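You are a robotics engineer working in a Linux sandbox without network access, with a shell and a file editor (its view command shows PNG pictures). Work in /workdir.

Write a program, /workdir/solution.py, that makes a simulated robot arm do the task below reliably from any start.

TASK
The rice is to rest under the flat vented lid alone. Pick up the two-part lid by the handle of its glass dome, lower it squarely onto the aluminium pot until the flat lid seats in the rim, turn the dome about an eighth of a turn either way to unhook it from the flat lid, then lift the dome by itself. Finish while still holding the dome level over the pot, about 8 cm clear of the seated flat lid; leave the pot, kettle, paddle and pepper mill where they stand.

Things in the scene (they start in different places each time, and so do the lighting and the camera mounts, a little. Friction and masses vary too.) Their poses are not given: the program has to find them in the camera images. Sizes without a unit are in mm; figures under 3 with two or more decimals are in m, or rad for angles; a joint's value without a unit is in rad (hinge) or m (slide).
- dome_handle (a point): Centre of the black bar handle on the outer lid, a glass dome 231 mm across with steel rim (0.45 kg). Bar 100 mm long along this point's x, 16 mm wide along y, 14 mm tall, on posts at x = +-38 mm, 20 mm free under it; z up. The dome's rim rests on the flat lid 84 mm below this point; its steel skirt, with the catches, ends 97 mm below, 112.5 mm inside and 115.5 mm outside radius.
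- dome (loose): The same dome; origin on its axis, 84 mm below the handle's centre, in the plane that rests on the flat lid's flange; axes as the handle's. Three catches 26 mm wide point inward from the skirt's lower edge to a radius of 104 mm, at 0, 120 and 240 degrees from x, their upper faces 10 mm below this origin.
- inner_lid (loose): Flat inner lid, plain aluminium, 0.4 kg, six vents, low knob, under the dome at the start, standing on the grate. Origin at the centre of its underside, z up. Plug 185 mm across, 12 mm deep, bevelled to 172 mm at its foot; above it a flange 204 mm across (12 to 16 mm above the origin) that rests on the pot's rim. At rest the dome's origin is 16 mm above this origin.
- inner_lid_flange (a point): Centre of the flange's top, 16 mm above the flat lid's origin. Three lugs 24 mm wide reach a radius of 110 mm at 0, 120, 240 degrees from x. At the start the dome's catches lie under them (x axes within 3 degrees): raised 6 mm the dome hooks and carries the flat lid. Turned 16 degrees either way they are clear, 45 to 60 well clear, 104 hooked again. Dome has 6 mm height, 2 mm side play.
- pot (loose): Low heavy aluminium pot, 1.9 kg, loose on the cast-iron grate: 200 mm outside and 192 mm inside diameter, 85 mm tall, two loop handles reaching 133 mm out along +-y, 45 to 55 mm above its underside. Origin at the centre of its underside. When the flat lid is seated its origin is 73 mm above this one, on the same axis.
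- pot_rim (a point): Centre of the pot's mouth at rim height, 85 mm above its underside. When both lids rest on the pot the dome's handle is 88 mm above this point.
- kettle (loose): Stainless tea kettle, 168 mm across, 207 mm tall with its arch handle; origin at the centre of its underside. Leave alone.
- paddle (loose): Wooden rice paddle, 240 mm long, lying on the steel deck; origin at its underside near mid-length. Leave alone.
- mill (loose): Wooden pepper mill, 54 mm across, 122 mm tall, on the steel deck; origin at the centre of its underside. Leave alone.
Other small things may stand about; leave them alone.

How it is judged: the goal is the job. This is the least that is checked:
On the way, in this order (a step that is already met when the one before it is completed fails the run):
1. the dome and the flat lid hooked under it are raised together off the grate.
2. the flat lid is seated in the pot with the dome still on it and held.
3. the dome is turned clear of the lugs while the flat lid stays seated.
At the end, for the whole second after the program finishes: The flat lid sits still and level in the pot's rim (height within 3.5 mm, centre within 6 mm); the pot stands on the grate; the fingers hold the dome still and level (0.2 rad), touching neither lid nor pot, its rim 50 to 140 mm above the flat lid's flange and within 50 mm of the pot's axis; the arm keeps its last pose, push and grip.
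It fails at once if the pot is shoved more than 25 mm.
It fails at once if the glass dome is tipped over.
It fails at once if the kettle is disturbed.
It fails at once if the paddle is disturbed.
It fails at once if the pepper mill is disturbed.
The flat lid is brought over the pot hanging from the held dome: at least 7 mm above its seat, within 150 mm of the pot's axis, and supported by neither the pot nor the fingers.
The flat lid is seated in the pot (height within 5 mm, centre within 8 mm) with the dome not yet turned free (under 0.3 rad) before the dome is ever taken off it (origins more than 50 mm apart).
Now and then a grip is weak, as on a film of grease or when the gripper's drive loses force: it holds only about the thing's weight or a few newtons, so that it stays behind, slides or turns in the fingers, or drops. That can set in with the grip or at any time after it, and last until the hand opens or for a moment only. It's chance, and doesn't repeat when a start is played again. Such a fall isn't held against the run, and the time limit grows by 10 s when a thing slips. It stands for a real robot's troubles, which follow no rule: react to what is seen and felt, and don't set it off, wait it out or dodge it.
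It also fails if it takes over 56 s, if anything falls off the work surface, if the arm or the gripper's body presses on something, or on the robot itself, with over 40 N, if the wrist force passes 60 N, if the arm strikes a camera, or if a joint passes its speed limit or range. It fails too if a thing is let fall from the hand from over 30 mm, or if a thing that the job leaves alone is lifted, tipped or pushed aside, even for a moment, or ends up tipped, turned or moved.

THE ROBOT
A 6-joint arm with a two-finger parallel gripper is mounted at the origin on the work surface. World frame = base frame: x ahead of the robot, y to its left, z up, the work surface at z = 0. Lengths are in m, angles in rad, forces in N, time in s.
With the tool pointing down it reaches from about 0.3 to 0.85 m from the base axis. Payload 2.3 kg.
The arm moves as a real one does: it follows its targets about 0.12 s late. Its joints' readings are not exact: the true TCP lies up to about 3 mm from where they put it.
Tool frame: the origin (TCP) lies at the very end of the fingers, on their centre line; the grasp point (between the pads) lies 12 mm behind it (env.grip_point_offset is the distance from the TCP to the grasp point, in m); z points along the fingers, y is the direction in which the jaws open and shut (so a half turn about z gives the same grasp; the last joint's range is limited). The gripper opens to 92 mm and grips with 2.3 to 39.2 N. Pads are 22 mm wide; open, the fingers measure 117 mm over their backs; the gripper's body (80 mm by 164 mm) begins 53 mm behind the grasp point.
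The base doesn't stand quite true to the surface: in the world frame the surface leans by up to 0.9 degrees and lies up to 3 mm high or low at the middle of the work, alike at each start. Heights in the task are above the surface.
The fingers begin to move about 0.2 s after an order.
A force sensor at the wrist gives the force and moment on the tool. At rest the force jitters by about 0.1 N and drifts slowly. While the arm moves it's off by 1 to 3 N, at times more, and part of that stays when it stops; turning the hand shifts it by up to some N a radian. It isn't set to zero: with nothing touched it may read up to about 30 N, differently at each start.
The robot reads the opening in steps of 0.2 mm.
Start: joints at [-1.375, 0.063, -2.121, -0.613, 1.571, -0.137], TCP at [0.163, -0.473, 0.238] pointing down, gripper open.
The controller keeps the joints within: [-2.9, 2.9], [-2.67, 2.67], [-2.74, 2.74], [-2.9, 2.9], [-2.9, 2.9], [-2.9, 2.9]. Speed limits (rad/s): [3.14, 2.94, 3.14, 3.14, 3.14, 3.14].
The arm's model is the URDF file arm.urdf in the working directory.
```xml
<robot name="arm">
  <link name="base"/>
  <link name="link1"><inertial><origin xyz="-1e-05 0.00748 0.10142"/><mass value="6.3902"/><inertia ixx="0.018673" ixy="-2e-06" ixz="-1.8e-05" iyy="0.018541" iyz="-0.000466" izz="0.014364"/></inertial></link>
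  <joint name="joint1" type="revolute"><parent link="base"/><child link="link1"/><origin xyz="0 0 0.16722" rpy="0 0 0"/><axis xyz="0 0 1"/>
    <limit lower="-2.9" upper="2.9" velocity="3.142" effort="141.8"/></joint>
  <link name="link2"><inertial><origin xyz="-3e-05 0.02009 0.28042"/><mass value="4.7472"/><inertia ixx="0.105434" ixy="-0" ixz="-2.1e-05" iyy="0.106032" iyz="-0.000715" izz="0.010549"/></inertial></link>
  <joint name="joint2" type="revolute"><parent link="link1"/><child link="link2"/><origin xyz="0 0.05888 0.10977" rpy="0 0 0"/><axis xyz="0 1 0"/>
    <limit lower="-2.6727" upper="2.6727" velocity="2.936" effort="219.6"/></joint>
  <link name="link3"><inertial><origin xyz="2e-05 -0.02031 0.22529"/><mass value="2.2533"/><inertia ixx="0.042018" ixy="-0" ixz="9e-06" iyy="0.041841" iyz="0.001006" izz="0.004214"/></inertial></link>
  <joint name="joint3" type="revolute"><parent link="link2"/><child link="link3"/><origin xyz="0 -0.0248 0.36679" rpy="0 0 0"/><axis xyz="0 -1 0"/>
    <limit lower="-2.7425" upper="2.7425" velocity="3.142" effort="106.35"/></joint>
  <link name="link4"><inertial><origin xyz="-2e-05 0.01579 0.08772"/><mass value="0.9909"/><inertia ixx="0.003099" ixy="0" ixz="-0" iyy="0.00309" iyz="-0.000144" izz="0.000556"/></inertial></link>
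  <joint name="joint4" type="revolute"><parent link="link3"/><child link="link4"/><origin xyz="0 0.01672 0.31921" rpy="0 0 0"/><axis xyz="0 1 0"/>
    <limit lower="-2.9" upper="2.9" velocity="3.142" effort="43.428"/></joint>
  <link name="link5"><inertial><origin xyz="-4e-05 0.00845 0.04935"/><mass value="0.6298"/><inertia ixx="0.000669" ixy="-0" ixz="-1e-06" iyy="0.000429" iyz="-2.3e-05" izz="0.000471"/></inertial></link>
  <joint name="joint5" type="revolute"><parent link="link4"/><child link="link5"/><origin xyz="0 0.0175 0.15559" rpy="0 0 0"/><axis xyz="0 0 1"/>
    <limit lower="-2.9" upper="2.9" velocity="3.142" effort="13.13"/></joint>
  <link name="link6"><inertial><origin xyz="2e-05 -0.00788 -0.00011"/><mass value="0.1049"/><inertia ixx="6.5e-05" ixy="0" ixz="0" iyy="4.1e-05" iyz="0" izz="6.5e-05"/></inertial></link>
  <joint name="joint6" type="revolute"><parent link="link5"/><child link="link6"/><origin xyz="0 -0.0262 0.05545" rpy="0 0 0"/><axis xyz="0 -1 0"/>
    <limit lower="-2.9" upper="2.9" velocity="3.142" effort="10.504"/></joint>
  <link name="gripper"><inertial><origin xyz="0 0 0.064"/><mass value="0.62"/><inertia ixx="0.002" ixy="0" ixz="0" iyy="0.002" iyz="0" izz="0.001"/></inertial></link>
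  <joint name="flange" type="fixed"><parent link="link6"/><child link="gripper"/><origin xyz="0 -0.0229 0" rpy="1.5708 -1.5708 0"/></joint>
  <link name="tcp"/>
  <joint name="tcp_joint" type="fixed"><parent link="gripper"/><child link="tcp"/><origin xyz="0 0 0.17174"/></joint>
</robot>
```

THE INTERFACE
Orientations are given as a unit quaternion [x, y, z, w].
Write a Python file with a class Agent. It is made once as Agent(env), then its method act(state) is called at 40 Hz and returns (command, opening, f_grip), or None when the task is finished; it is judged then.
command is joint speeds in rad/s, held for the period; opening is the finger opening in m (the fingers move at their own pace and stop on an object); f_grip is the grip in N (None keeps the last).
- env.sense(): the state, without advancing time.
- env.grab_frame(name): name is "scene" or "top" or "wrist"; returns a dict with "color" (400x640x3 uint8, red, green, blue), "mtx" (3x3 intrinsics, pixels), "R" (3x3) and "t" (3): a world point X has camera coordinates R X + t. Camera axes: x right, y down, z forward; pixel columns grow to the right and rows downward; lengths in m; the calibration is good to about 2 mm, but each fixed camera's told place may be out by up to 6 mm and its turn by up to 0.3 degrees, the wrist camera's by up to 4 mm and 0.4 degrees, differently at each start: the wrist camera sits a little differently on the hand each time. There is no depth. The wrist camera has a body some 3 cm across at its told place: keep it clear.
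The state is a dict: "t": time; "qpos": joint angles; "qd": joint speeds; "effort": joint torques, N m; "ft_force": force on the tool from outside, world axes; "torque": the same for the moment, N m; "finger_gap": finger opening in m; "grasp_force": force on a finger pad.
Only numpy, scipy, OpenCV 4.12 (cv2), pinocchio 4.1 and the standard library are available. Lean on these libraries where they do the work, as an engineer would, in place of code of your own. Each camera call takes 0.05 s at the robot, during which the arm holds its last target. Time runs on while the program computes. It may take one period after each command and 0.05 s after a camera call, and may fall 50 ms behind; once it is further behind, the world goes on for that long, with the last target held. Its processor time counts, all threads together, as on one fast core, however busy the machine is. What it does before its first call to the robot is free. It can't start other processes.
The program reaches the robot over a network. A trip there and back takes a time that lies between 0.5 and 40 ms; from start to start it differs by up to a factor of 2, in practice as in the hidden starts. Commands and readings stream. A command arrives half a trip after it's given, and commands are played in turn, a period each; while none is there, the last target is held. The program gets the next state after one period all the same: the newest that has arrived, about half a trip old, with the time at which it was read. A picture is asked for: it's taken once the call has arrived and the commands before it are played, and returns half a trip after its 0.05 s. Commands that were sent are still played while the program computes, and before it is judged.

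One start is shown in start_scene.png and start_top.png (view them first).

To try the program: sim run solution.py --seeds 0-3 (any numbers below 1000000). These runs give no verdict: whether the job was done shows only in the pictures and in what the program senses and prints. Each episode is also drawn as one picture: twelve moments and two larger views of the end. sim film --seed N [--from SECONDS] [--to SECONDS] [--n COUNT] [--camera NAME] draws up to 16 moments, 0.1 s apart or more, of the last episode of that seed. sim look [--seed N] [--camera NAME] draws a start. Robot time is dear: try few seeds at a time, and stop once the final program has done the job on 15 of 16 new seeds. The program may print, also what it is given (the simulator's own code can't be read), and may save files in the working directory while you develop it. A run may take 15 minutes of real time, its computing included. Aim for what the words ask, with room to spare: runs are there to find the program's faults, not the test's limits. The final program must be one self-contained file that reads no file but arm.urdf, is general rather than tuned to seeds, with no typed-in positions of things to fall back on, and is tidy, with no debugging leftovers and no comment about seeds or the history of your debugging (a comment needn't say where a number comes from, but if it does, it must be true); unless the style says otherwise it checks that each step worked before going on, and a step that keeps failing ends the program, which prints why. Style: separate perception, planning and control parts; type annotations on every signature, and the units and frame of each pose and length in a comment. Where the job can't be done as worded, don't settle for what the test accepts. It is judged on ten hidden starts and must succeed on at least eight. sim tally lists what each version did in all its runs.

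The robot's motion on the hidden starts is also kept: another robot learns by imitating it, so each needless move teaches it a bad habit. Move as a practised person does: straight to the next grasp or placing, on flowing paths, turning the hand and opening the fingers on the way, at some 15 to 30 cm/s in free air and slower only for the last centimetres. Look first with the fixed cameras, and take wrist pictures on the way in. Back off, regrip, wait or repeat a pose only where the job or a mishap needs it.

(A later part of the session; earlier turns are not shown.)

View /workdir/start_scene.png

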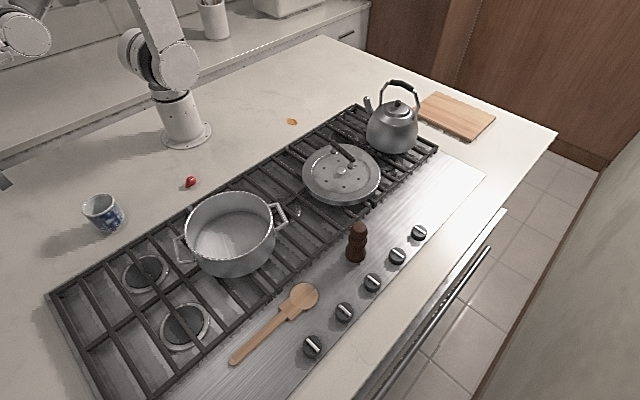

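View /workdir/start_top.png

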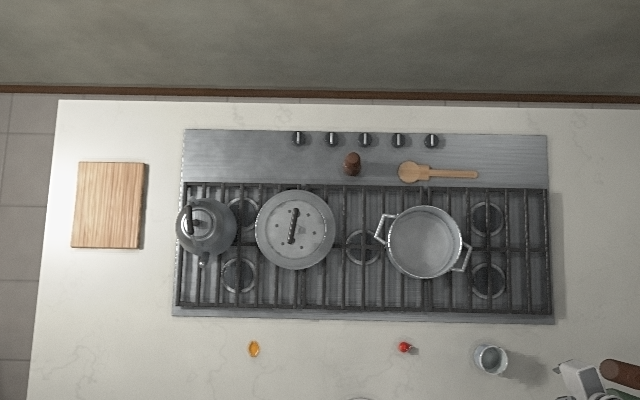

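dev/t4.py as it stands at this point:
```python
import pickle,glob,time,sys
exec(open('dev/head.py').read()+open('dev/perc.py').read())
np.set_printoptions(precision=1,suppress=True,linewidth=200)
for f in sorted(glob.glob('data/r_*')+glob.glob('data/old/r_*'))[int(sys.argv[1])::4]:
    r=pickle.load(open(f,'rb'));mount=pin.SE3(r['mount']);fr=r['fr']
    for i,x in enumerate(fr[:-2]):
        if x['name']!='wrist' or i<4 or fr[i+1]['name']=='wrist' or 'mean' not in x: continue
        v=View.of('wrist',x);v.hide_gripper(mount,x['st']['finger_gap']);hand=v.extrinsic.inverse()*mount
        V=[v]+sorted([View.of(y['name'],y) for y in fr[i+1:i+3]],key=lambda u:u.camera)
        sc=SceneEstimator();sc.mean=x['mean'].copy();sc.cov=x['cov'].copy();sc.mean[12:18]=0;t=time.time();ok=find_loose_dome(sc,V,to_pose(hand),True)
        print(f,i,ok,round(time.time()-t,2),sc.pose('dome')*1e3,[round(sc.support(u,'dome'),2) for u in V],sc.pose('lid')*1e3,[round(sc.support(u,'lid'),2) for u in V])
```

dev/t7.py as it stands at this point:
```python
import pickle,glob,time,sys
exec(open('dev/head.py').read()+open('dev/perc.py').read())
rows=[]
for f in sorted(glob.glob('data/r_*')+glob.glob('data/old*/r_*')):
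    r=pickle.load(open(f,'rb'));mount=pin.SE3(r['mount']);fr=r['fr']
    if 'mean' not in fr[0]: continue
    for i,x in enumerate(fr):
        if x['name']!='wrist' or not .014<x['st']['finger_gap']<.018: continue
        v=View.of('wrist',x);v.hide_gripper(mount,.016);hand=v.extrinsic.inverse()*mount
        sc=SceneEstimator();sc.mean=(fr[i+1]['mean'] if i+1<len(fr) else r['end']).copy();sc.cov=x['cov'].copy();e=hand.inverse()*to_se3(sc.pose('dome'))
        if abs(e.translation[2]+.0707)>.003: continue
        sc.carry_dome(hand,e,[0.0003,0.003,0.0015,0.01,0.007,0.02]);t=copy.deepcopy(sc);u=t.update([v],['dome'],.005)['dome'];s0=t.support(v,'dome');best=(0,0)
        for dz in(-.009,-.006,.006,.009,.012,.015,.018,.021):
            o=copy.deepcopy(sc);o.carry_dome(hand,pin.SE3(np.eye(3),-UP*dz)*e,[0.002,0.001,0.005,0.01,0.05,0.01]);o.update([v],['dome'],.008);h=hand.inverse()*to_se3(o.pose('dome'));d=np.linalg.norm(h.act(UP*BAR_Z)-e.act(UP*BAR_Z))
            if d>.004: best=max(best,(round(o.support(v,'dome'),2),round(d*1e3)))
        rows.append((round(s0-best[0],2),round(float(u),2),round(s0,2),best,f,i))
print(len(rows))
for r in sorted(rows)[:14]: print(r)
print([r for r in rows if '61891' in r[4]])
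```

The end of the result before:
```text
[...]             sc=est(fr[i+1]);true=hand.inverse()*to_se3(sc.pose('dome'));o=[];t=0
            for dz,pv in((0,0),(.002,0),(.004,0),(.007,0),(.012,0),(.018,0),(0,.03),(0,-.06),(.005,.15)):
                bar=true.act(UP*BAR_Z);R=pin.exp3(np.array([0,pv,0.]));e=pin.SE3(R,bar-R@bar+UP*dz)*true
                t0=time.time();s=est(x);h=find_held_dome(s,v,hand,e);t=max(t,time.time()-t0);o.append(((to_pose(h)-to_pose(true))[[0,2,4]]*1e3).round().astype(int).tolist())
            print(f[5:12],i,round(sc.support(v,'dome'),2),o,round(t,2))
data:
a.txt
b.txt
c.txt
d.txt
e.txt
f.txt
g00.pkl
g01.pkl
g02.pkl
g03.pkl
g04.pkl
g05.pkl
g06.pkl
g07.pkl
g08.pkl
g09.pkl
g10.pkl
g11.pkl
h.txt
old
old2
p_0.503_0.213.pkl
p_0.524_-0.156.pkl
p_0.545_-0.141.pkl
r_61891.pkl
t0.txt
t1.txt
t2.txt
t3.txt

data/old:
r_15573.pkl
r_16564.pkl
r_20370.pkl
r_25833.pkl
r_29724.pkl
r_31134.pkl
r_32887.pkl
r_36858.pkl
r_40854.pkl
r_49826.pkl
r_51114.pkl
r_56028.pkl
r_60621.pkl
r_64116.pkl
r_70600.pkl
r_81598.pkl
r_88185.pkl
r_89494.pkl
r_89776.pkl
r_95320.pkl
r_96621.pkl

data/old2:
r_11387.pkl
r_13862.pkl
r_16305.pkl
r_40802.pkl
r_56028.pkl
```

```bash
cd /workdir && sed -n 305,640p solution.py
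```

```bash
cd /workdir && sed -n 640,966p solution.py
```

```text
                hessian = information + weighted @ jacobian
                step = np.linalg.solve(hessian, weighted @ miss + information @ (prior - self.mean))
                weight = quality / (1.0 + ((miss - jacobian @ step) / (window / 2.5)) ** 2)
            self.mean += step
        owner = np.concatenate([[m[0]] * len(m[2]) for m in matches])
        found = (quality > 0) & (np.abs(miss - jacobian @ step) < 1.0)
        support = {b: np.sum(found[owner == b]) / max(np.sum(owner == b), 16) for b in bodies}
        kept = [body for body in bodies if support[body] >= MIN_SUPPORT]
        if kept == bodies:
            self.cov = np.linalg.inv(hessian)
            return support
        self.mean = prior
        return {**support, **(self.update(views, kept, reach, windows) if kept else {})}

    def _match(self, view: View, body: str, reach: float,
               window: float) -> tuple[Array, Array, Array]:
        """Jacobian, miss (pixels) and quality (0..1) of a body's visible edge samples.

        The outline as a whole is first shifted by up to reach (m) to where it fits best;
        each sample then looks for its edge within window (pixels) of there.
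        """
        extrinsic, placed = self.extrinsic(view), to_se3(self.pose(body))
        frame = extrinsic * placed
        edge = outline(body, frame.inverse().translation)
        pixels, normals = project_edge(view, edge, frame)
        seen = view.shows(pixels) & ~self._covered(view, body, pixels)
        if seen.mean() < 0.25:
            return np.zeros((0, len(self.mean))), np.zeros(0), np.zeros(0)
        points, pixels, normals = edge[seen, 0], pixels[seen], normals[seen]
        rows = np.arange(len(points))

        span = int(np.ceil(reach * view.mtx[0, 0] / max(frame.translation[2], 0.15)))
        offsets = np.arange(-span - window - 1, span + window + 1.25, 0.5)
        strength = edge_strength(view, pixels, normals, offsets)
        shifts = np.mgrid[-span:span + 1, -span:span + 1].reshape(2, -1)
        along = normals @ shifts[:, np.hypot(*shifts) <= span]
        votes = strength[rows[:, None], np.rint(2 * (along - offsets[0])).astype(int)].sum(axis=0)
        distance = (offsets[1:-1] - along[:, [votes.argmax()]]) / window
        before, at, after = strength[:, :-2], strength[:, 1:-1], strength[:, 2:]
        is_peak = (at >= before) & (at > after) & (at > 0.15)
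        merit = at * is_peak * np.maximum(1 - distance ** 2, 0)
        best = merit.argmax(axis=1)
        before, at, after = before[rows, best], at[rows, best], after[rows, best]
        peak = (after - before) / np.maximum(2 * (2 * at - before - after), 1e-6)
        miss = offsets[1:-1][best] + np.clip(peak, -0.5, 0.5) / 2
        quality = np.clip(2 * at, 0, 1) * (merit[rows, best] > 0)

        local = points @ frame.rotation.T + frame.translation
        slope = np.c_[normals, -np.sum(normals * local[:, :2], axis=1) / local[:, 2]]
        slope *= view.mtx[0, 0] / local[:, 2:]
        world_slope = slope @ extrinsic.rotation
        turn = np.cross(points @ placed.rotation.T, world_slope)
        jacobian = np.zeros((len(points), len(self.mean)))
        spin = turn @ placed.rotation[:, 2]
        jacobian[:, self.index[body]] = np.c_[world_slope, turn[:, :2], spin]
        for name in (view.camera, "jitter") if view.camera == "wrist" else (view.camera,):
            jacobian[:, self.index[name]] = np.c_[slope, np.cross(local, slope)]
        return jacobian, miss, quality

    def _covered(self, view: View, body: str, pixels: Array) -> Array:
        """Which of a body's pixels lie behind the dome (the pot) or its bar (the flat lid)."""
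        dome = self.pose("dome")
        if body == "dome" or (body == "pot" and dome[2] < self.pose("pot")[2] - 0.05):
            return np.zeros(len(pixels), bool)
        frame = self.extrinsic(view) * to_se3(dome)
        cover = DOME_EDGE if body == "pot" else bar_edge(frame.inverse().translation)
        hull = cv2.convexHull(view.pixels(cover[:, 0], frame).astype(np.float32))
        return np.array([cv2.pointPolygonTest(hull, tuple(p), True) > -4 for p in pixels.tolist()])


@lru_cache
def ring_spectrum(radius: float, shape: tuple[int, int]) -> Array:
    """Spectrum of the filter that sums radial gradients on a circle of radius (cells).

    Gradients are taken as complex numbers with doubled angles, so their sign does not count.
    """
    u, v = np.meshgrid(*(fft.fftfreq(size, 1 / size) for size in shape), indexing="ij")
    ring = np.exp(-0.5 * ((np.hypot(u, v) - radius) / 0.7) ** 2)
    return fft.fft2(ring / ring.sum() * np.exp(-2j * np.arctan2(v, u))).astype(np.complex64)


def find_rings(view: View, extrinsic: pin.SE3, plane: pin.SE3, shape: tuple[int, int],
               radius: float, count: int) -> list[tuple[float, Array]]:
    """The best (score, centre) of circles of a radius that lie in a plane (world, m).

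    shape is the size, in cells of 4 mm, of the rectangle searched about the plane's origin.
    """
    cell = 0.004
    from_cells = cell * np.array([[0, 1, -shape[0] / 2], [1, 0, -shape[1] / 2], [0, 0, 1 / cell]])
    frame = extrinsic * plane
    homography = view.mtx @ np.c_[frame.rotation[:, :2], frame.translation] @ from_cells
    flat = np.log(10.0 + cv2.warpPerspective(view.gray, homography, shape[::-1],
                                             flags=cv2.INTER_LINEAR | cv2.WARP_INVERSE_MAP,
                                             borderMode=cv2.BORDER_REPLICATE))
    gradient = (cv2.Sobel(flat, -1, 0, 1) + 1j * cv2.Sobel(flat, -1, 1, 0)) / 8
    field = (gradient ** 2 / (np.abs(gradient) ** 2 + 0.03 ** 2)).astype(np.complex64)
    score = fft.ifft2(fft.fft2(field) * ring_spectrum(radius / cell, shape)).real.copy()
    rings = []
    for _ in range(count):
        _, best, _, (j, i) = cv2.minMaxLoc(score)
        rings.append((best, plane.act(np.r_[from_cells[:2] @ (j, i, 1), 0.0])))
        cv2.circle(score, (j, i), int(radius / cell / 2), 0.0, -1)
    return rings


def best_bar_yaw(scene: SceneEstimator, view: View, dome: Array) -> tuple[float, float]:
    """Darkness (0..1) and yaw (rad) of the best bar on a dome near this pose (world; m, rad).

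    Of the bar's two yaws, the one nearer to the pose's is returned.
    """
    turns = np.radians(np.arange(-90, 90, 3))
    x, y = np.meshgrid(np.linspace(-0.036, 0.036, 9), np.arange(-9, 10) * 0.004)
    spots = (x + 1j * y).ravel() * np.exp(1j * turns)[:, None]
    points = np.stack([spots.real, spots.imag, np.full(spots.shape, BAR_Z)], axis=-1)
    gray = view.sample(view.pixels(points, scene.extrinsic(view) * to_se3(dome))) + 1.0
    gray = gray.reshape(len(turns), *x.shape)
    stripe = (gray[:, 4:-6] + gray[:, 5:-5] + gray[:, 6:-4]) / 3
    beside = np.minimum(gray[:, :-10], gray[:, 10:])
    darkness = np.maximum(1 - stripe / beside, 0.0).mean(axis=2).max(axis=1)
    return float(darkness.max()), float(dome[5] + turns[darkness.argmax()])


def survey(scene: SceneEstimator, top: View, side: View) -> bool:
    """Find the pot and the lids standing on the grate with the two fixed cameras."""
    eye = top.extrinsic.inverse().translation
    reachable = pin.SE3(np.eye(3), np.array([0.55, 0.0, 0.0]))      # mid-reach; world, m
    grate_heights = np.arange(0.0, 0.1, 0.004)                      # tried in turn; world, m
    options = {}
    for body, edge, radius, z in (("pot", POT_EDGE, POT_OUTER, POT_HEIGHT),
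                                  ("dome", DOME_EDGE, DOME_RADIUS, LID_DEPTH)):
        plane = pin.SE3(np.eye(3), reachable.translation + UP * (z + grate_heights.mean()))
        options[body] = []
        for score, centre in find_rings(top, top.extrinsic, plane, (200, 320), radius, 2):
            ray = (centre - eye) / (centre - eye)[2]
            poses = [np.r_[eye + ray * (h + z - eye[2]), 0.0, 0.0, 0.0] for h in grate_heights]
            fits = np.array([edge_score(side, edge, side.extrinsic * to_se3(pose), 1.5)
                             for pose in poses])
            pose = poses[fits.argmax()]
            darkness, yaw = best_bar_yaw(scene, top, pose)
            if body == "dome":
                score, pose[5] = score + darkness, yaw
            options[body].append((score + fits.max(), pose))
    for body, found in options.items():
        scene.reset(body, max(found, key=lambda option: option[0])[1],
                    [0.02, 0.02, 0.02, 0.012, 0.012, 0.1])
    scene.rest_dome(LID_DEPTH - POT_HEIGHT)
    support = scene.update([top, side], ["pot", "dome"], 0.015)
    apart = np.linalg.norm(scene.pose("pot")[:2] - scene.pose("dome")[:2])
    return min(support.values()) >= MIN_SUPPORT and apart > POT_OUTER + DOME_RADIUS


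def dark_spots(gray: Array, radius: int) -> Array:
    """How much (0..1) each pixel is darker than all of a circle of radius (pixels) about it."""
    level = cv2.GaussianBlur(np.log(gray + 10.0), (0, 0), 1.0)
    around = cv2.circle(np.zeros((2 * radius + 1,) * 2, np.uint8), (radius, radius), radius, 1)
    return np.clip((cv2.erode(level, around) - level) / 0.15, 0.0, 1.0)


def find_lid(scene: SceneEstimator, view: View, guess: Array) -> bool:
    """Fit the flat lid by its vents, near a guess of its pose (world; m, rad).

    The vents repeat every sixth of a turn: the yaw nearest to the guess is taken.
    """
    cell, half, slide = 0.001, 84, 14       # m, cells, cells
    axis = np.arange(-half, half + 1) * cell
    grid = np.stack(np.meshgrid(axis, axis, [VENT_Z], indexing="ij"), axis=-1)[:, :, 0]
    flat = view.sample(view.pixels(grid, scene.extrinsic(view) * to_se3(guess)))
    spots = cv2.GaussianBlur(dark_spots(flat, 9), (0, 0), 1.0)
    options = []
    for turn in np.radians(np.arange(-30, 30, 1.5)):
        vents = VENTS @ pin.exp3(UP * turn).T
        corners = np.rint(vents[:, :2] / cell).astype(int) + half - slide
        votes = sum(spots[i:i + 2 * slide + 1, j:j + 2 * slide + 1] for i, j in corners)
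        _, count, _, (j, i) = cv2.minMaxLoc(votes)
        options.append((count, (i - slide) * cell, (j - slide) * cell, turn))
    count, x, y, turn = max(options)
    if count < 2.2:
        return False
    pose = np.r_[to_se3(guess).act(np.array([x, y, 0.0])), guess[3:5], guess[5] + turn]
    scene.reset("lid", pose, [0.005, 0.005, 0.008, 0.03, 0.03, 0.05])
    return scene.update([view], ["lid"], 0.003)["lid"] >= MIN_SUPPORT


def find_held_dome(scene: SceneEstimator, view: View, hand: pin.SE3,
                   expected: pin.SE3) -> pin.SE3:
    """The dome's frame in the hand's (m), allowing for its having slid from the expected one.

    hand is the hand's frame (world, m) at the moment of the wrist view.
    """
    def slid(down: float, pivot: float) -> pin.SE3:
        """The expected frame with the bar slid down (m) and pivoted (rad) in the pads."""
        bar = expected.act(UP * BAR_Z)
        turn = pin.exp3(np.array([0.0, pivot, 0.0]))
        return pin.SE3(turn, bar - turn @ bar - UP * down) * expected

    scene.carry_dome(hand, expected, [0.0003, 0.003, 0.0015, 0.01, 0.007, 0.02])
    trial = copy.deepcopy(scene)
    if trial.update([view], ["dome"], 0.005)["dome"] < GOOD_SUPPORT:
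        to_camera = scene.extrinsic(view) * hand
        edge = outline("dome", (to_camera * expected).inverse().translation)[::2]
        guesses = [slid(down, pivot) for down in np.arange(-0.009, 0.022, 0.003)
                   for pivot in np.linspace(-0.3, 0.3, 21)]
        best = max(guesses, key=lambda guess: edge_score(view, edge, to_camera * guess, 2.0))
        other = copy.deepcopy(scene)
        other.carry_dome(hand, best, [0.002, 0.001, 0.005, 0.01, 0.05, 0.01])
        other.update([view], ["dome"], 0.008)
        if other.support(view, "dome") > trial.support(view, "dome") + 0.1:
            trial = other
    scene.mean, scene.cov = trial.mean, trial.cov
    return hand.inverse() * to_se3(scene.pose("dome"))


def search_dome(scene: SceneEstimator, view: View, near: Array) -> list[Array]:
    """Likely poses of a fallen dome, at any height and tilt, around near (world; m, rad)."""
    extrinsic, rim_z = scene.extrinsic(view), scene.pose("pot")[2]
    lowest = rim_z - POT_HEIGHT + LID_DEPTH
    tilts = [0.18 * (i + j * np.exp(1j * np.pi / 3)) for i in range(-4, 5) for j in range(-4, 5)]
    rings = []
    for tilt in (t for t in tilts if abs(t) < 0.6):
        for z in np.arange(lowest + 0.7 * DOME_RADIUS * np.sin(abs(tilt)), rim_z + 0.03, 0.016):
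            plane = np.r_[near[:2], z + DOME_EDGE_Z, tilt.real, tilt.imag, near[5]]
            [(score, centre)] = find_rings(view, extrinsic, to_se3(plane), (120, 120),
                                           DOME_RADIUS, 1)
            rings.append((score, along_axis(np.r_[centre, plane[3:]], -DOME_EDGE_Z)))
    return [pose for _, pose in sorted(rings, key=lambda ring: -ring[0])[:8]]


def spot_centres(view: View, radius: int, min_area: int) -> Array:
    """Pixels (n, 2) of the dark spots that fit inside radius (pixels), largest first."""
    spots = ((dark_spots(view.gray, radius) > 0.5) & (view.hidden == 0)).astype(np.uint8)
    _, _, stats, centres = cv2.connectedComponentsWithStats(spots)
    order = 1 + np.argsort(-stats[1:, cv2.CC_STAT_AREA])
    return centres[order[stats[order, cv2.CC_STAT_AREA] >= min_area]]


def search_lid(scene: SceneEstimator, wrist: View, side: View) -> list[Array]:
    """Likely poses (world; m, rad) of the flat lid, from its vents in two views.

    Any three dark spots in the wrist view may be neighbouring vents; both views then vote.
    """
    spots = spot_centres(wrist, 8, 8)[:24]
    seen = ((wrist, spots), (side, spot_centres(side, 4, 1)))
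    voters = [(view, scene.extrinsic(view), centres) for view, centres in seen if len(centres)]
    to_world, found = scene.extrinsic(wrist).inverse(), []
    for trio in map(np.array, permutations(spots, 3)):
        (ax, ay), (bx, by) = trio[1] - trio[0], trio[2] - trio[1]
        if ax * by - ay * bx < 200 or max(np.hypot(ax, ay), np.hypot(bx, by)) > 95:
            continue
        _, turns, shifts = cv2.solveP3P(VENTS[:3], trio, wrist.mtx, None, cv2.SOLVEPNP_AP3P)
        for turn, shift in zip(turns, shifts):
            lid = to_world * pin.SE3(pin.exp3(turn.ravel()), shift.ravel())
            if lid.rotation[2, 2] > 0.45 and abs(lid.translation[2] - scene.pose("pot")[2]) < 0.1:
                misses = [np.linalg.norm(view.pixels(VENTS, extrinsic * lid)[:, None] - centres,
                                         axis=2).min(axis=1) for view, extrinsic, centres in voters]
                found.append((np.minimum(misses, 7.0).sum(), to_pose(lid)))
    return [pose for _, pose in sorted(found, key=lambda option: option[0])[:6]]


def fit_dome_by_vents(scene: SceneEstimator, views: list[View], yaw: float) -> bool:
    """Find the flat lid by its vents and then the dome on it; views: wrist, scene, top.

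    The vents stay plain when a leaning dome's rim is lost in shade. Of the bar's two yaws,
    the one nearer to yaw (rad) is taken.
    """
    fits = []
    for guess in search_lid(scene, *views[:2]):
        trial = copy.deepcopy(scene)
        trial.reset("lid", guess, FALLEN_SIGMA)
        if trial.update(views, ["lid"], 0.012)["lid"] >= MIN_SUPPORT:
            fits.append((sum(trial.support(view, "lid") for view in views), trial))
    if not fits:
        return False
    trial = max(fits, key=lambda fit: fit[0])[1]
    dome = np.r_[along_axis(trial.pose("lid"), 0.001)[:5], yaw]
    darkness, dome[5] = max(best_bar_yaw(trial, view, dome) for view in views[:2])
    if darkness < 0.25 or min(trial.support(view, "lid") for view in views[:2]) < 0.6:
        return False
    trial.reset("dome", dome, [0.002, 0.002, 0.002, 0.005, 0.005, 0.05])
    trial.update(views, ["dome"], 0.005)
    scene.mean, scene.cov = trial.mean, trial.cov
    return True


def fit_loose_dome(scene: SceneEstimator, views: list[View], guess: Array,
                   yaw: float) -> tuple[float, SceneEstimator]:
    """Merit and result of fitting the dome to views from a guess (world; m, rad).

    views[0] is the wrist's. Of the bar's two yaws, the one nearer to yaw (rad) is taken.
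    The merit is zero unless the wrist and a fixed camera both show the dome there.
    """
    wrist, trial, pose = views[0], copy.deepcopy(scene), guess
    for used, reach, windows in (([wrist], 0.008, (8.0, 6.0, 4.0, 2.0)),
                                 (views, 0.012, (4.0, 4.0, 2.5)), (views, 0.0, (3.0, 2.0, 1.5))):
        bar_yaw = best_bar_yaw(trial, wrist, pose)[1]
        trial.reset("dome", np.r_[pose[:5], yaw + wrap(bar_yaw - yaw, np.pi)], FALLEN_SIGMA)
        trial.update(used, ["dome"], reach, windows)
        pose = trial.pose("dome")
    darkness = best_bar_yaw(trial, wrist, pose)[0]
    support = [trial.support(view, "dome") for view in views]
    shown = min(support[0], max(support[1:])) > GOOD_SUPPORT and darkness > 0.25
    return shown * (darkness + sum(support)), trial


def find_loose_dome(scene: SceneEstimator, views: list[View], near: Array, hooked: bool) -> bool:
    """Find the dome after a mishap, near a pose (world; m, rad); views: wrist, scene, top.

    hooked says that the flat lid must be in it. Otherwise, or if the vents do not show, the
    rim is looked for where it last was and on the pot, and then searched for.
    """
    if not (hooked and fit_dome_by_vents(scene, views, near[5])):
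        likely = [scene.pose("dome"), seat_pose(scene.pose("pot"), near[5])]
        fits = [fit_loose_dome(scene, views, guess, near[5]) for guess in likely]
        if not any(merit for merit, _ in fits):
            fits += [fit_loose_dome(scene, views, guess, near[5])
                     for guess in search_dome(scene, views[0], near)]
        merit, best = max(fits, key=lambda fit: fit[0])
        if not merit:
            return False
        scene.mean, scene.cov = best.mean, best.cov
    off = scene.pose("dome") - scene.pose("pot")
    for height in (LID_DEPTH - POT_HEIGHT, SEAT_Z):
        if abs(off[2] - height) < 0.006 and np.hypot(*off[3:5]) < 0.03:
            scene.rest_dome(height)
    return True


# ----------------------------------------------------------------------------
# Planning
# ----------------------------------------------------------------------------
PERIOD = 0.025          # s
TRAVEL_SPEED = 0.28     # m/s, empty hand
CARRY_SPEED = 0.22      # m/s, with the lids
TURN_SPEED = 0.9        # rad/s
RAMP = 0.5              # s to reach a stroke's speed
GRIP_DEPTH = 0.014      # m from the fingertips back to the bar's centre
RIM_CLEARANCE = 0.030   # m from the pot's rim up to the carried plug
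```

```text
RIM_CLEARANCE = 0.030   # m from the pot's rim up to the carried plug
TWIST = np.radians(48)  # rad, of the dome against the flat lid
FINAL_LIFT = 0.085      # m from the flange up to the dome's rim
# Masks that pick parts of a pose.
XY = np.array([1.0, 1.0, 0.0, 0.0, 0.0, 0.0])
Z = np.array([0.0, 0.0, 1.0, 0.0, 0.0, 0.0])
ANGLES = np.array([0.0, 0.0, 0.0, 1.0, 1.0, 1.0])


@dataclass
class Stroke:
    """A straight move at an even speed, with smooth ramps at both ends."""
    change: Array       # of the hand's pose (world; m, rad)
    start: float        # s on the path's clock
    duration: float     # s

    def share(self, clock: float) -> float:
        """The part (0..1) that is done at this time (s)."""
        ramp = min(RAMP, self.duration / 2)

        def covered(time: float) -> float:
            """Way made in time (s) by ramping up to unit speed and keeping it."""
            rising = min(max(time, 0.0), ramp)
            return (rising - ramp / np.pi * np.sin(np.pi * rising / ramp)) / 2 + max(time - ramp, 0)

        time, cruise = clock - self.start, self.duration - ramp
        return (covered(time) - covered(time - cruise)) / cruise


class HandPath:
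    """The hand's target (world; m, rad) as a sum of strokes, which blend where they overlap."""

    def __init__(self, pose: Array) -> None:
        self.pose = pose.copy()
        self.rate = np.zeros(6)
        self.clock = 0.0
        self.strokes: list[Stroke] = []

    def goal(self) -> Array:
        """The pose (world; m, rad) at which the planned strokes end."""
        return self.pose + sum(s.change * (1 - s.share(self.clock)) for s in self.strokes)

    def time_left(self) -> float:
        """Time (s) until the planned strokes end."""
        return max((s.start + s.duration - self.clock for s in self.strokes), default=0.0)

    def add(self, change: Array, duration: float, delay: float = 0.0) -> None:
        """Plan a change of pose (world; m, rad) that begins after delay (s)."""
        self.strokes.append(Stroke(change, self.clock + max(delay, 0.0), duration))

    def steer(self, goal: Array, duration: float = 0.0) -> None:
        """Bend the planned strokes, from now on, so that they end at goal (world; m, rad)."""
        change = goal - self.goal()
        self.add(change, max(duration, stroke_time(change, CARRY_SPEED)))

    def way_left(self) -> float:
        """Horizontal distance (m) to the goal."""
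        return float(np.linalg.norm((self.goal() - self.pose)[:2]))

    def brake(self, time: float) -> None:
        """Drop the planned strokes and come to rest within time (s)."""
        self.strokes = [Stroke(self.rate * time, self.clock - time, 2 * time)]

    def advance(self) -> Array:
        """The target (world; m, rad) one period on."""
        now, self.clock = self.clock, self.clock + PERIOD
        step = sum((s.change * (s.share(self.clock) - s.share(now)) for s in self.strokes),
                   np.zeros(6))
        self.pose, self.rate = self.pose + step, step / PERIOD
        self.strokes = [s for s in self.strokes if s.start + s.duration > self.clock + 1e-9]
        return self.pose


def stroke_time(change: Array, speed: float) -> float:
    """Duration (s) of a stroke (m, rad) that keeps to speed (m/s) and to TURN_SPEED."""
    cruise = max(np.linalg.norm(change[:3]) / speed, np.linalg.norm(change[3:]) / TURN_SPEED)
    return cruise + RAMP if cruise > RAMP else max(2 * np.sqrt(cruise * RAMP), 0.3)


def grasp_pose(dome: Array) -> Array:
    """The hand's pose for gripping the bar of a dome at this pose (both world; m, rad)."""
    return along_axis(dome, BAR_Z - GRIP_DEPTH)


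def hand_pose(dome: Array, dome_in_hand: pin.SE3) -> Array:
    """The hand's pose that brings the held dome to this pose (both world; m, rad)."""
    return to_pose(to_se3(dome) * dome_in_hand.inverse())


def plan_reach(path: HandPath, grasp: Array) -> None:
    """Swing over to a grasp (world; m, rad) and come down on it along its axis."""
    near = along_axis(grasp, 0.035)
    change = near - path.goal()
    across = stroke_time(change * (XY + ANGLES), TRAVEL_SPEED)
    vertical = stroke_time(change * Z, 0.15)
    if change[2] > 0:
        path.add(change * Z, vertical)
        path.add(change * (XY + ANGLES), across, vertical / 2)
    else:
        path.add(change * (XY + ANGLES), across)
        path.add(change * Z, vertical, across + 0.35 - vertical)
    path.add(grasp - near, 0.9, path.time_left() - (0.2 if change[2] > 0 else 0.45))


def plan_lift(path: HandPath, goal: Array, gentle: float, room: float) -> None:
    """Lift the hand and swing it to goal (world; m, rad).

    The first gentle (m) of the lift are slow. room (m) is the free way to the side, which
    the swing uses while the lift ends.
    """
    change = goal - path.goal() - Z * gentle
    ease = stroke_time(Z * gentle, 0.07)
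    up = stroke_time(change * Z, 0.18)
    path.add(Z * gentle, ease)
    path.add(change * Z, up, 0.55 * ease)
    path.add(change * ANGLES, max(stroke_time(change * ANGLES, CARRY_SPEED), 0.6 * up),
             path.time_left() - 0.6 * up)
    overlap = float(np.clip(room / CARRY_SPEED + 0.25, 0.1, 0.6))
    path.add(change * XY, stroke_time(change * XY, CARRY_SPEED), path.time_left() - overlap)


# ----------------------------------------------------------------------------
# Control
# ----------------------------------------------------------------------------
OPENING = 0.050         # m between the fingers on the way to the bar
GRIP_FORCE = 38.0       # N
JOINT_SPEED = 2.0       # rad/s
JOINT_MARGIN = 0.05     # rad
Command = tuple[Array, float, float]    # joint speeds (rad/s), opening (m), grip (N)
Steps = Generator[Command, None, Any]


class Mishap(Exception):
    """A step went wrong in a way that a new look and a new grip may mend."""


class Failure(Exception):
    """The job cannot go on."""


class Arm:
    """Follows a HandPath with joint speeds, and keeps the latest readings."""

    def __init__(self) -> None:
        self.model = pin.buildModelFromUrdf("arm.urdf")
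        self.data = self.model.createData()
        self.tcp = self.model.getFrameId("tcp")
        self.state: dict[str, Any] = {}
        self.forces: list[float] = []       # along world z, N, one for each period
        self.target = np.zeros(6)           # joint angles, rad
        self.opening = OPENING

    def read(self, state: dict[str, Any]) -> None:
        """Take in a new state."""
        if not self.state:
            self.target = np.array(state["qpos"], float)
        self.state = state
        self.forces.append(float(state["ft_force"][2]))

    def hand(self, joints: Optional[Array] = None) -> pin.SE3:
        """The hand's frame (world, m) at these joint angles (rad), or at the measured ones."""
        joints = np.array(self.state["qpos"]) if joints is None else joints
        pin.framesForwardKinematics(self.model, self.data, joints)
        return self.data.oMf[self.tcp] * TOOL_FROM_HAND

    def lift_force(self, periods: int) -> float:
        """Median upward force at the wrist (N, not zeroed) over the last periods."""
        return float(np.median(self.forces[-periods:]))

    def has_bar(self) -> bool:
        """Whether something is between the shut fingers."""
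        return self.state["finger_gap"] > BAR_WIDTH - 0.005

    def grips_firmly(self) -> bool:
        """Whether the pads lie flat on the bar and press as hard as ordered."""
        return (abs(self.state["finger_gap"] - BAR_WIDTH) < 0.002
                and self.state["grasp_force"] > 0.6 * GRIP_FORCE)

    def command(self, pose: Array) -> Command:
        """The command that takes the hand's target to pose (world; m, rad) in one period."""
        wanted, joints = to_se3(pose), self.target.copy()
        for _ in range(2):
            hand = self.hand(joints)
            error = np.r_[wanted.translation - hand.translation,
                          pin.log3(wanted.rotation @ hand.rotation.T)]
            jacobian = pin.computeFrameJacobian(self.model, self.data, joints, self.tcp,
                                                pin.LOCAL_WORLD_ALIGNED)
            joints += jacobian.T @ np.linalg.solve(jacobian @ jacobian.T + 1e-5 * np.eye(6), error)
        if np.any(np.abs(joints) > self.model.upperPositionLimit - JOINT_MARGIN):
            raise Failure("the path leaves the joints' range")
        speeds = (joints - self.target) / PERIOD
        speeds /= max(np.abs(speeds).max() / JOINT_SPEED, 1.0)
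        self.target = self.target + speeds * PERIOD
        return speeds, self.opening, GRIP_FORCE


# ----------------------------------------------------------------------------
# The task
# ----------------------------------------------------------------------------
CAMERAS = ("wrist", "scene", "top")
MAX_GRIPS = 5
MAX_LOOKS = 4           # for a fallen dome
MAX_TRIES = 3           # of a step within one grip
LAG = 0.15              # s by which the arm follows its target
HOOKED = np.radians(8)  # rad of twist up to which the catches carry the flat lid safely
FREE = np.radians(30)   # rad of twist from which they pass the lugs safely
EASE = 0.002            # m by which the dome is held off the flange while it turns
TOUCH_LOAD = 6.5        # N; more than either lid weighs, less than both
POT_KNOCK = (0.005, 0.005, 0.001, 0.0, 0.0, 0.0)    # m, rad that a knock may move the pot
POT_VIEW = 0.13         # m from the pot's axis, where the camera sees the rim past the dome


class Agent:
    """Runs the job as a coroutine that yields one command in each period."""

    def __init__(self, env: Any) -> None:
        self.env = env
        self.arm = Arm()
        self.scene = SceneEstimator()
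        self.path = HandPath(np.zeros(6))
        self.mount = pin.SE3.Identity()     # hand -> wrist camera as told, m
        self.held = pin.SE3.Identity()      # the dome's frame in the hand's, m
        self.gripped = self.held            # the same when the fingers shut
        self.holding = False
        self.unloaded = 0.0                 # upward wrist force with the hand empty, N
        self.eased = False                  # whether the hand bears the dome's weight on the pot
        self.twisted = False                # whether the dome has been turned on the flat lid
        self.home = np.zeros(6)             # where the lids first stood (world; m, rad)
        self.steps = self.job()

    def act(self, state: dict[str, Any]) -> Optional[Command]:
        """The next command, or None once the job is done or given up."""
        self.arm.read(state)
        try:
            return next(self.steps, None)
        except Failure as failure:
            print(f"Gave up at {state['t']:.1f} s: {failure}.")
            return None

    def job(self) -> Steps:
        """The whole job, taken up again from what is seen after each mishap."""
        self.path = HandPath(to_pose(self.arm.hand()))
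        self.mount = self.look("wrist").extrinsic * self.arm.hand()
        if not any(survey(self.scene, self.look("top"), self.look("scene"))
                   for _ in range(MAX_TRIES)):
            raise Failure("the fixed cameras do not show the pot and the lids")
        self.home = self.scene.pose("dome")
        for attempt in range(MAX_GRIPS):
            try:
                if attempt:
                    yield from self.let_go_and_look()
                yield from self.reach(look=not attempt)
                yield from self.grip()
                for _ in range(MAX_TRIES):
                    if not self.lid_seated():
                        yield from self.hook()
                        yield from self.seat_lid()
                    yield from self.unhook()
                    if (yield from self.lift_dome()):
                        self.report()
                        return
                raise Failure("the dome does not come off the flat lid")
            except Mishap as mishap:
                print(f"At {self.arm.state['t']:.1f} s {mishap}.")
        raise Failure(f"{MAX_GRIPS} grips went wrong")

    # Steps of the job

    def reach(self, look: bool) -> Steps:
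        """Bring the open fingers around the bar; with look, correct the aim on the way in."""
        arm, scene, path = self.arm, self.scene, self.path
        plan_reach(path, grasp_pose(scene.pose("dome")))
        if look:
            yield from self.until(lambda: path.way_left() < 0.03)
            if scene.update([self.look("wrist")], ["dome", "pot"], 0.015)["dome"] < MIN_SUPPORT:
                raise Mishap("the wrist camera does not show the dome where it was expected")
            path.steer(grasp_pose(scene.pose("dome")), 0.6)
        unloaded = arm.lift_force(20)
        while path.time_left() > 0.25:
            yield from self.tick()
            if arm.lift_force(2) - unloaded > 10.0:
                path.brake(PERIOD)
                raise Mishap("the fingers have struck something")

    def grip(self) -> Steps:
        """Shut the fingers on the bar, and see how the lids lie in the hand."""
        arm, scene = self.arm, self.scene
        arm.opening = 0.0
        self.unloaded = arm.lift_force(8)
        yield from self.until(lambda: not self.path.strokes and arm.grips_firmly(), 1.3)
        if not arm.grips_firmly():
            raise Mishap("the grip on the bar is not firm")
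        self.holding, self.eased = True, False
        self.held = arm.hand().inverse() * to_se3(scene.pose("dome"))
        view = self.look_at_held_dome()
        self.gripped = self.held
        dome, lid = scene.pose("dome"), scene.pose("lid")
        if not self.twisted:
            lid = dome
        elif not self.lid_seated():
            lid = np.r_[dome[:5], lid[5]]
        centred = (self.find_lid_or_assume(view, lid)
                   and np.linalg.norm((scene.pose("lid") - dome)[:3]) < 0.007)
        if not centred and scene.support(view, "dome") < 0.6:
            raise Mishap("the dome does not lie in the hand as planned")

    def hook(self) -> Steps:
        """Turn the catches back under the lugs, if a mishap has moved them."""
        if not self.dome_on_lid():
            raise Failure("the flat lid is out of its seat and the dome is off it")
        if abs(self.twist()) > HOOKED:
            dome = along_axis(self.scene.pose("dome"), EASE)
            dome[5] -= self.twist()
            self.path.steer(hand_pose(dome, self.held))
            yield from self.finish_strokes()
        self.twisted = False

    def seat_lid(self) -> Steps:
        """Carry the lids over the pot and lower them until the flat lid sits in the rim."""
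        for _ in range(MAX_TRIES):
            rest = yield from self.carry()
            yield from self.lower(rest)
            view = self.look_at_held_dome()
            self.find_lid_or_assume(view, along_axis(self.scene.pose("dome"), -EASE))
            if self.lid_seated():
                return
            print("The flat lid has not gone down into the rim.")
```

```bash
cd /workdir && cat > dev/t8.py <<'E'
import pickle,glob,time,sys
exec(open('dev/head.py').read()+open('dev/perc.py').read())
R={}
for f in sorted(glob.glob('data/r_*')+glob.glob('data/old*/r_*')):
    r=pickle.load(open(f,'rb'));mount=pin.SE3(r['mount']);fr=r['fr']
    if 'mean' not in fr[0]: continue
    for i,x in enumerate(fr):
        if x['name']!='wrist' or not .014<x['st']['finger_gap']<.018: continue
        v=View.of('wrist',x);v.hide_gripper(mount,.016);hand=v.extrinsic.inverse()*mount
        s=SceneEstimator();s.mean=(fr[i+1]['mean'] if i+1<len(fr) else r['end']).copy();s.cov=x['cov'].copy();true=hand.inverse()*to_se3(s.pose('dome'))
        if abs(true.translation[2]+.0707)>.003: continue
        def sl(e,down,pv):
            bar=e.act(UP*BAR_Z);T=pin.exp3(np.array([0,pv,0.]));return pin.SE3(T,bar-T@bar-UP*down)*e
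        for dz,pv in((0,0),(.007,0),(.012,0),(.018,0),(.005,.15)):
            e=sl(true,-dz,pv);sc=copy.deepcopy(s)
            sc.carry_dome(hand,e,[0.0003,0.003,0.0015,0.01,0.007,0.02]);t=copy.deepcopy(sc);u=t.update([v],['dome'],.005)['dome'];s0=t.support(v,'dome')
            tc=sc.extrinsic(v)*hand;edge=outline('dome',(tc*e).inverse().translation)[::2]
            b=max([sl(e,d,p) for d in np.arange(-.009,.022,.003) for p in np.linspace(-.3,.3,21)],key=lambda g:edge_score(v,edge,tc*g,2.))
            o=copy.deepcopy(sc);o.carry_dome(hand,b,[0.002,0.001,0.005,0.01,0.05,0.01]);o.update([v],['dome'],.008)
            def al(z):
                h=hand.inverse()*to_se3(z.pose('dome'));return np.linalg.norm(h.act(UP*BAR_Z)-e.act(UP*BAR_Z))>.004 or abs(to_pose(h)[4]-to_pose(e)[4])>.1
            R.setdefault((dz,pv),[]).append((u,s0,o.support(v,'dome'),al(t),al(o)))
for k,a in R.items():
    a=np.array(a,float);print(k,len(a),'tight u',np.percentile(a[:,0],[0,10,50,90,100]).round(2),'s0',np.percentile(a[:,1],[0,10,50,90,100]).round(2))
    for name,g in(('u<.7,+.1',(a[:,0]<.7)&(a[:,2]>a[:,1]+.1)),('u<.7,+.2',(a[:,0]<.7)&(a[:,2]>a[:,1]+.2)),('s<.7,+.1',(a[:,1]<.7)&(a[:,2]>a[:,1]+.1)),('s<.7,+.2',(a[:,1]<.7)&(a[:,2]>a[:,1]+.2)),('s<.65,+.2',(a[:,1]<.65)&(a[:,2]>a[:,1]+.2))):
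        print('    ',name,'alarms',int(np.where(g,a[:,4],a[:,3]).sum()))
E
python dev/t8.py
```

```text
(0, 0) 128 tight u [0.16 0.77 0.85 0.93 0.98] s0 [0.22 0.83 0.89 0.96 1.  ]
     u<.7,+.1 alarms 0
     u<.7,+.2 alarms 0
     s<.7,+.1 alarms 0
     s<.7,+.2 alarms 0
     s<.65,+.2 alarms 0
(0.007, 0) 128 tight u [0.07 0.44 0.54 0.65 0.9 ] s0 [0.18 0.31 0.58 0.71 0.97]
     u<.7,+.1 alarms 122
     u<.7,+.2 alarms 108
     s<.7,+.1 alarms 114
     s<.7,+.2 alarms 106
     s<.65,+.2 alarms 91
(0.012, 0) 128 tight u [0.18 0.34 0.43 0.49 0.6 ] s0 [0.12 0.18 0.27 0.55 0.62]
     u<.7,+.1 alarms 127
     u<.7,+.2 alarms 126
     s<.7,+.1 alarms 127
     s<.7,+.2 alarms 126
     s<.65,+.2 alarms 126
(0.018, 0) 128 tight u [0.13 0.28 0.38 0.45 0.53] s0 [0.06 0.18 0.26 0.45 0.57]
     u<.7,+.1 alarms 128
     u<.7,+.2 alarms 127
     s<.7,+.1 alarms 128
     s<.7,+.2 alarms 127
     s<.65,+.2 alarms 127
(0.005, 0.15) 128 tight u [0.15 0.23 0.3  0.42 0.53] s0 [0.21 0.26 0.33 0.45 0.6 ]
     u<.7,+.1 alarms 127
     u<.7,+.2 alarms 125
     s<.7,+.1 alarms 127
     s<.7,+.2 alarms 125
     s<.65,+.2 alarms 125
```

```bash
cd /workdir && python dev/t7.py; sim tally solution.py | tail -30; grep -h -A8 "108" data/*.txt | head -40
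```

```text
128
(-0.16, 0.16, 0.22, (0.38, 21), 'data/old/r_29724.pkl', 8)
(-0.14, 0.68, 0.75, (0.89, 6), 'data/old/r_89494.pkl', 7)
(-0.14, 0.68, 0.79, (0.93, 6), 'data/old/r_81598.pkl', 8)
(-0.11, 0.8, 0.85, (0.96, 6), 'data/old/r_95320.pkl', 8)
(-0.08, 0.82, 0.85, (0.93, 4), 'data/old/r_29724.pkl', 4)
(-0.08, 0.85, 0.85, (0.93, 6), 'data/old/r_40854.pkl', 10)
(-0.07, 0.77, 0.86, (0.93, 10), 'data/old2/r_11387.pkl', 9)
(-0.07, 0.82, 0.84, (0.91, 10), 'data/old/r_88185.pkl', 13)
(-0.07, 0.84, 0.89, (0.96, 5), 'data/old/r_95320.pkl', 7)
(-0.06, 0.8, 0.82, (0.88, 11), 'data/old/r_20370.pkl', 10)
(-0.06, 0.87, 0.87, (0.93, 6), 'data/old2/r_16305.pkl', 11)
(-0.05, 0.75, 0.78, (0.83, 8), 'data/old/r_29724.pkl', 12)
(-0.05, 0.77, 0.84, (0.89, 11), 'data/old2/r_11387.pkl', 7)
(-0.05, 0.82, 0.82, (0.87, 6), 'data/old/r_29724.pkl', 7)
[(0.01, 0.81, 0.87, (0.86, 11), 'data/r_61891.pkl', 4), (0.09, 0.91, 0.93, (0.84, 11), 'data/r_61891.pkl', 5), (-0.0, 0.89, 0.93, (0.93, 11), 'data/r_61891.pkl', 6), (0.07, 0.89, 0.93, (0.86, 11), 'data/r_61891.pkl', 7), (0.14, 0.83, 0.94, (0.8, 10), 'data/r_61891.pkl', 8)]
versions 1-12: 34 runs
version 13, dev/f_d.py: 1 runs, on seeds 14; peak wrist force 9 N, highest fall 0 mm, largest shift of a thing to be left alone 0 mm
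version 14, dev/f_f.py: 1 runs, on seeds 16; peak wrist force 8 N, highest fall 58 mm, largest shift of a thing to be left alone 0 mm
version 15, dev/f_e.py: 1 runs, on seeds 15; peak wrist force 10 N, highest fall 2 mm, largest shift of a thing to be left alone 0 mm
version 16, dev/f_a.py: 1 runs, on seeds 11; peak wrist force 9 N, highest fall 20 mm, largest shift of a thing to be left alone 1 mm
version 17, dev/f_c.py: 1 runs, on seeds 18; peak wrist force 9 N, highest fall 15 mm, largest shift of a thing to be left alone 0 mm
version 18, dev/f_b.py: 1 runs, on seeds 17; peak wrist force 10 N, highest fall 12 mm, largest shift of a thing to be left alone 8 mm
version 19, dev/f_b.py: 1 runs, on seeds 17; peak wrist force 10 N, highest fall 12 mm, largest shift of a thing to be left alone 0 mm
version 20, dev/f_a.py: 1 runs, on seeds 11; peak wrist force 18 N, highest fall 20 mm, largest shift of a thing to be left alone 1 mm
version 21, dev/f_c.py: 1 runs, on seeds 19; peak wrist force 9 N, highest fall 17 mm, largest shift of a thing to be left alone 0 mm
version 22, dev/f_a.py: 1 runs, on seeds 20; peak wrist force 9 N, highest fall 0 mm, largest shift of a thing to be left alone 0 mm
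version 23, solution.py as it stands: 16 runs, on seeds 100-115; peak wrist force 11 N, highest fall 1 mm, largest shift of a thing to be left alone 1 mm
version 24, dev/run.py: 1 runs, on seeds 108; peak wrist force 9 N, highest fall 0 mm, largest shift of a thing to be left alone 0 mm
```

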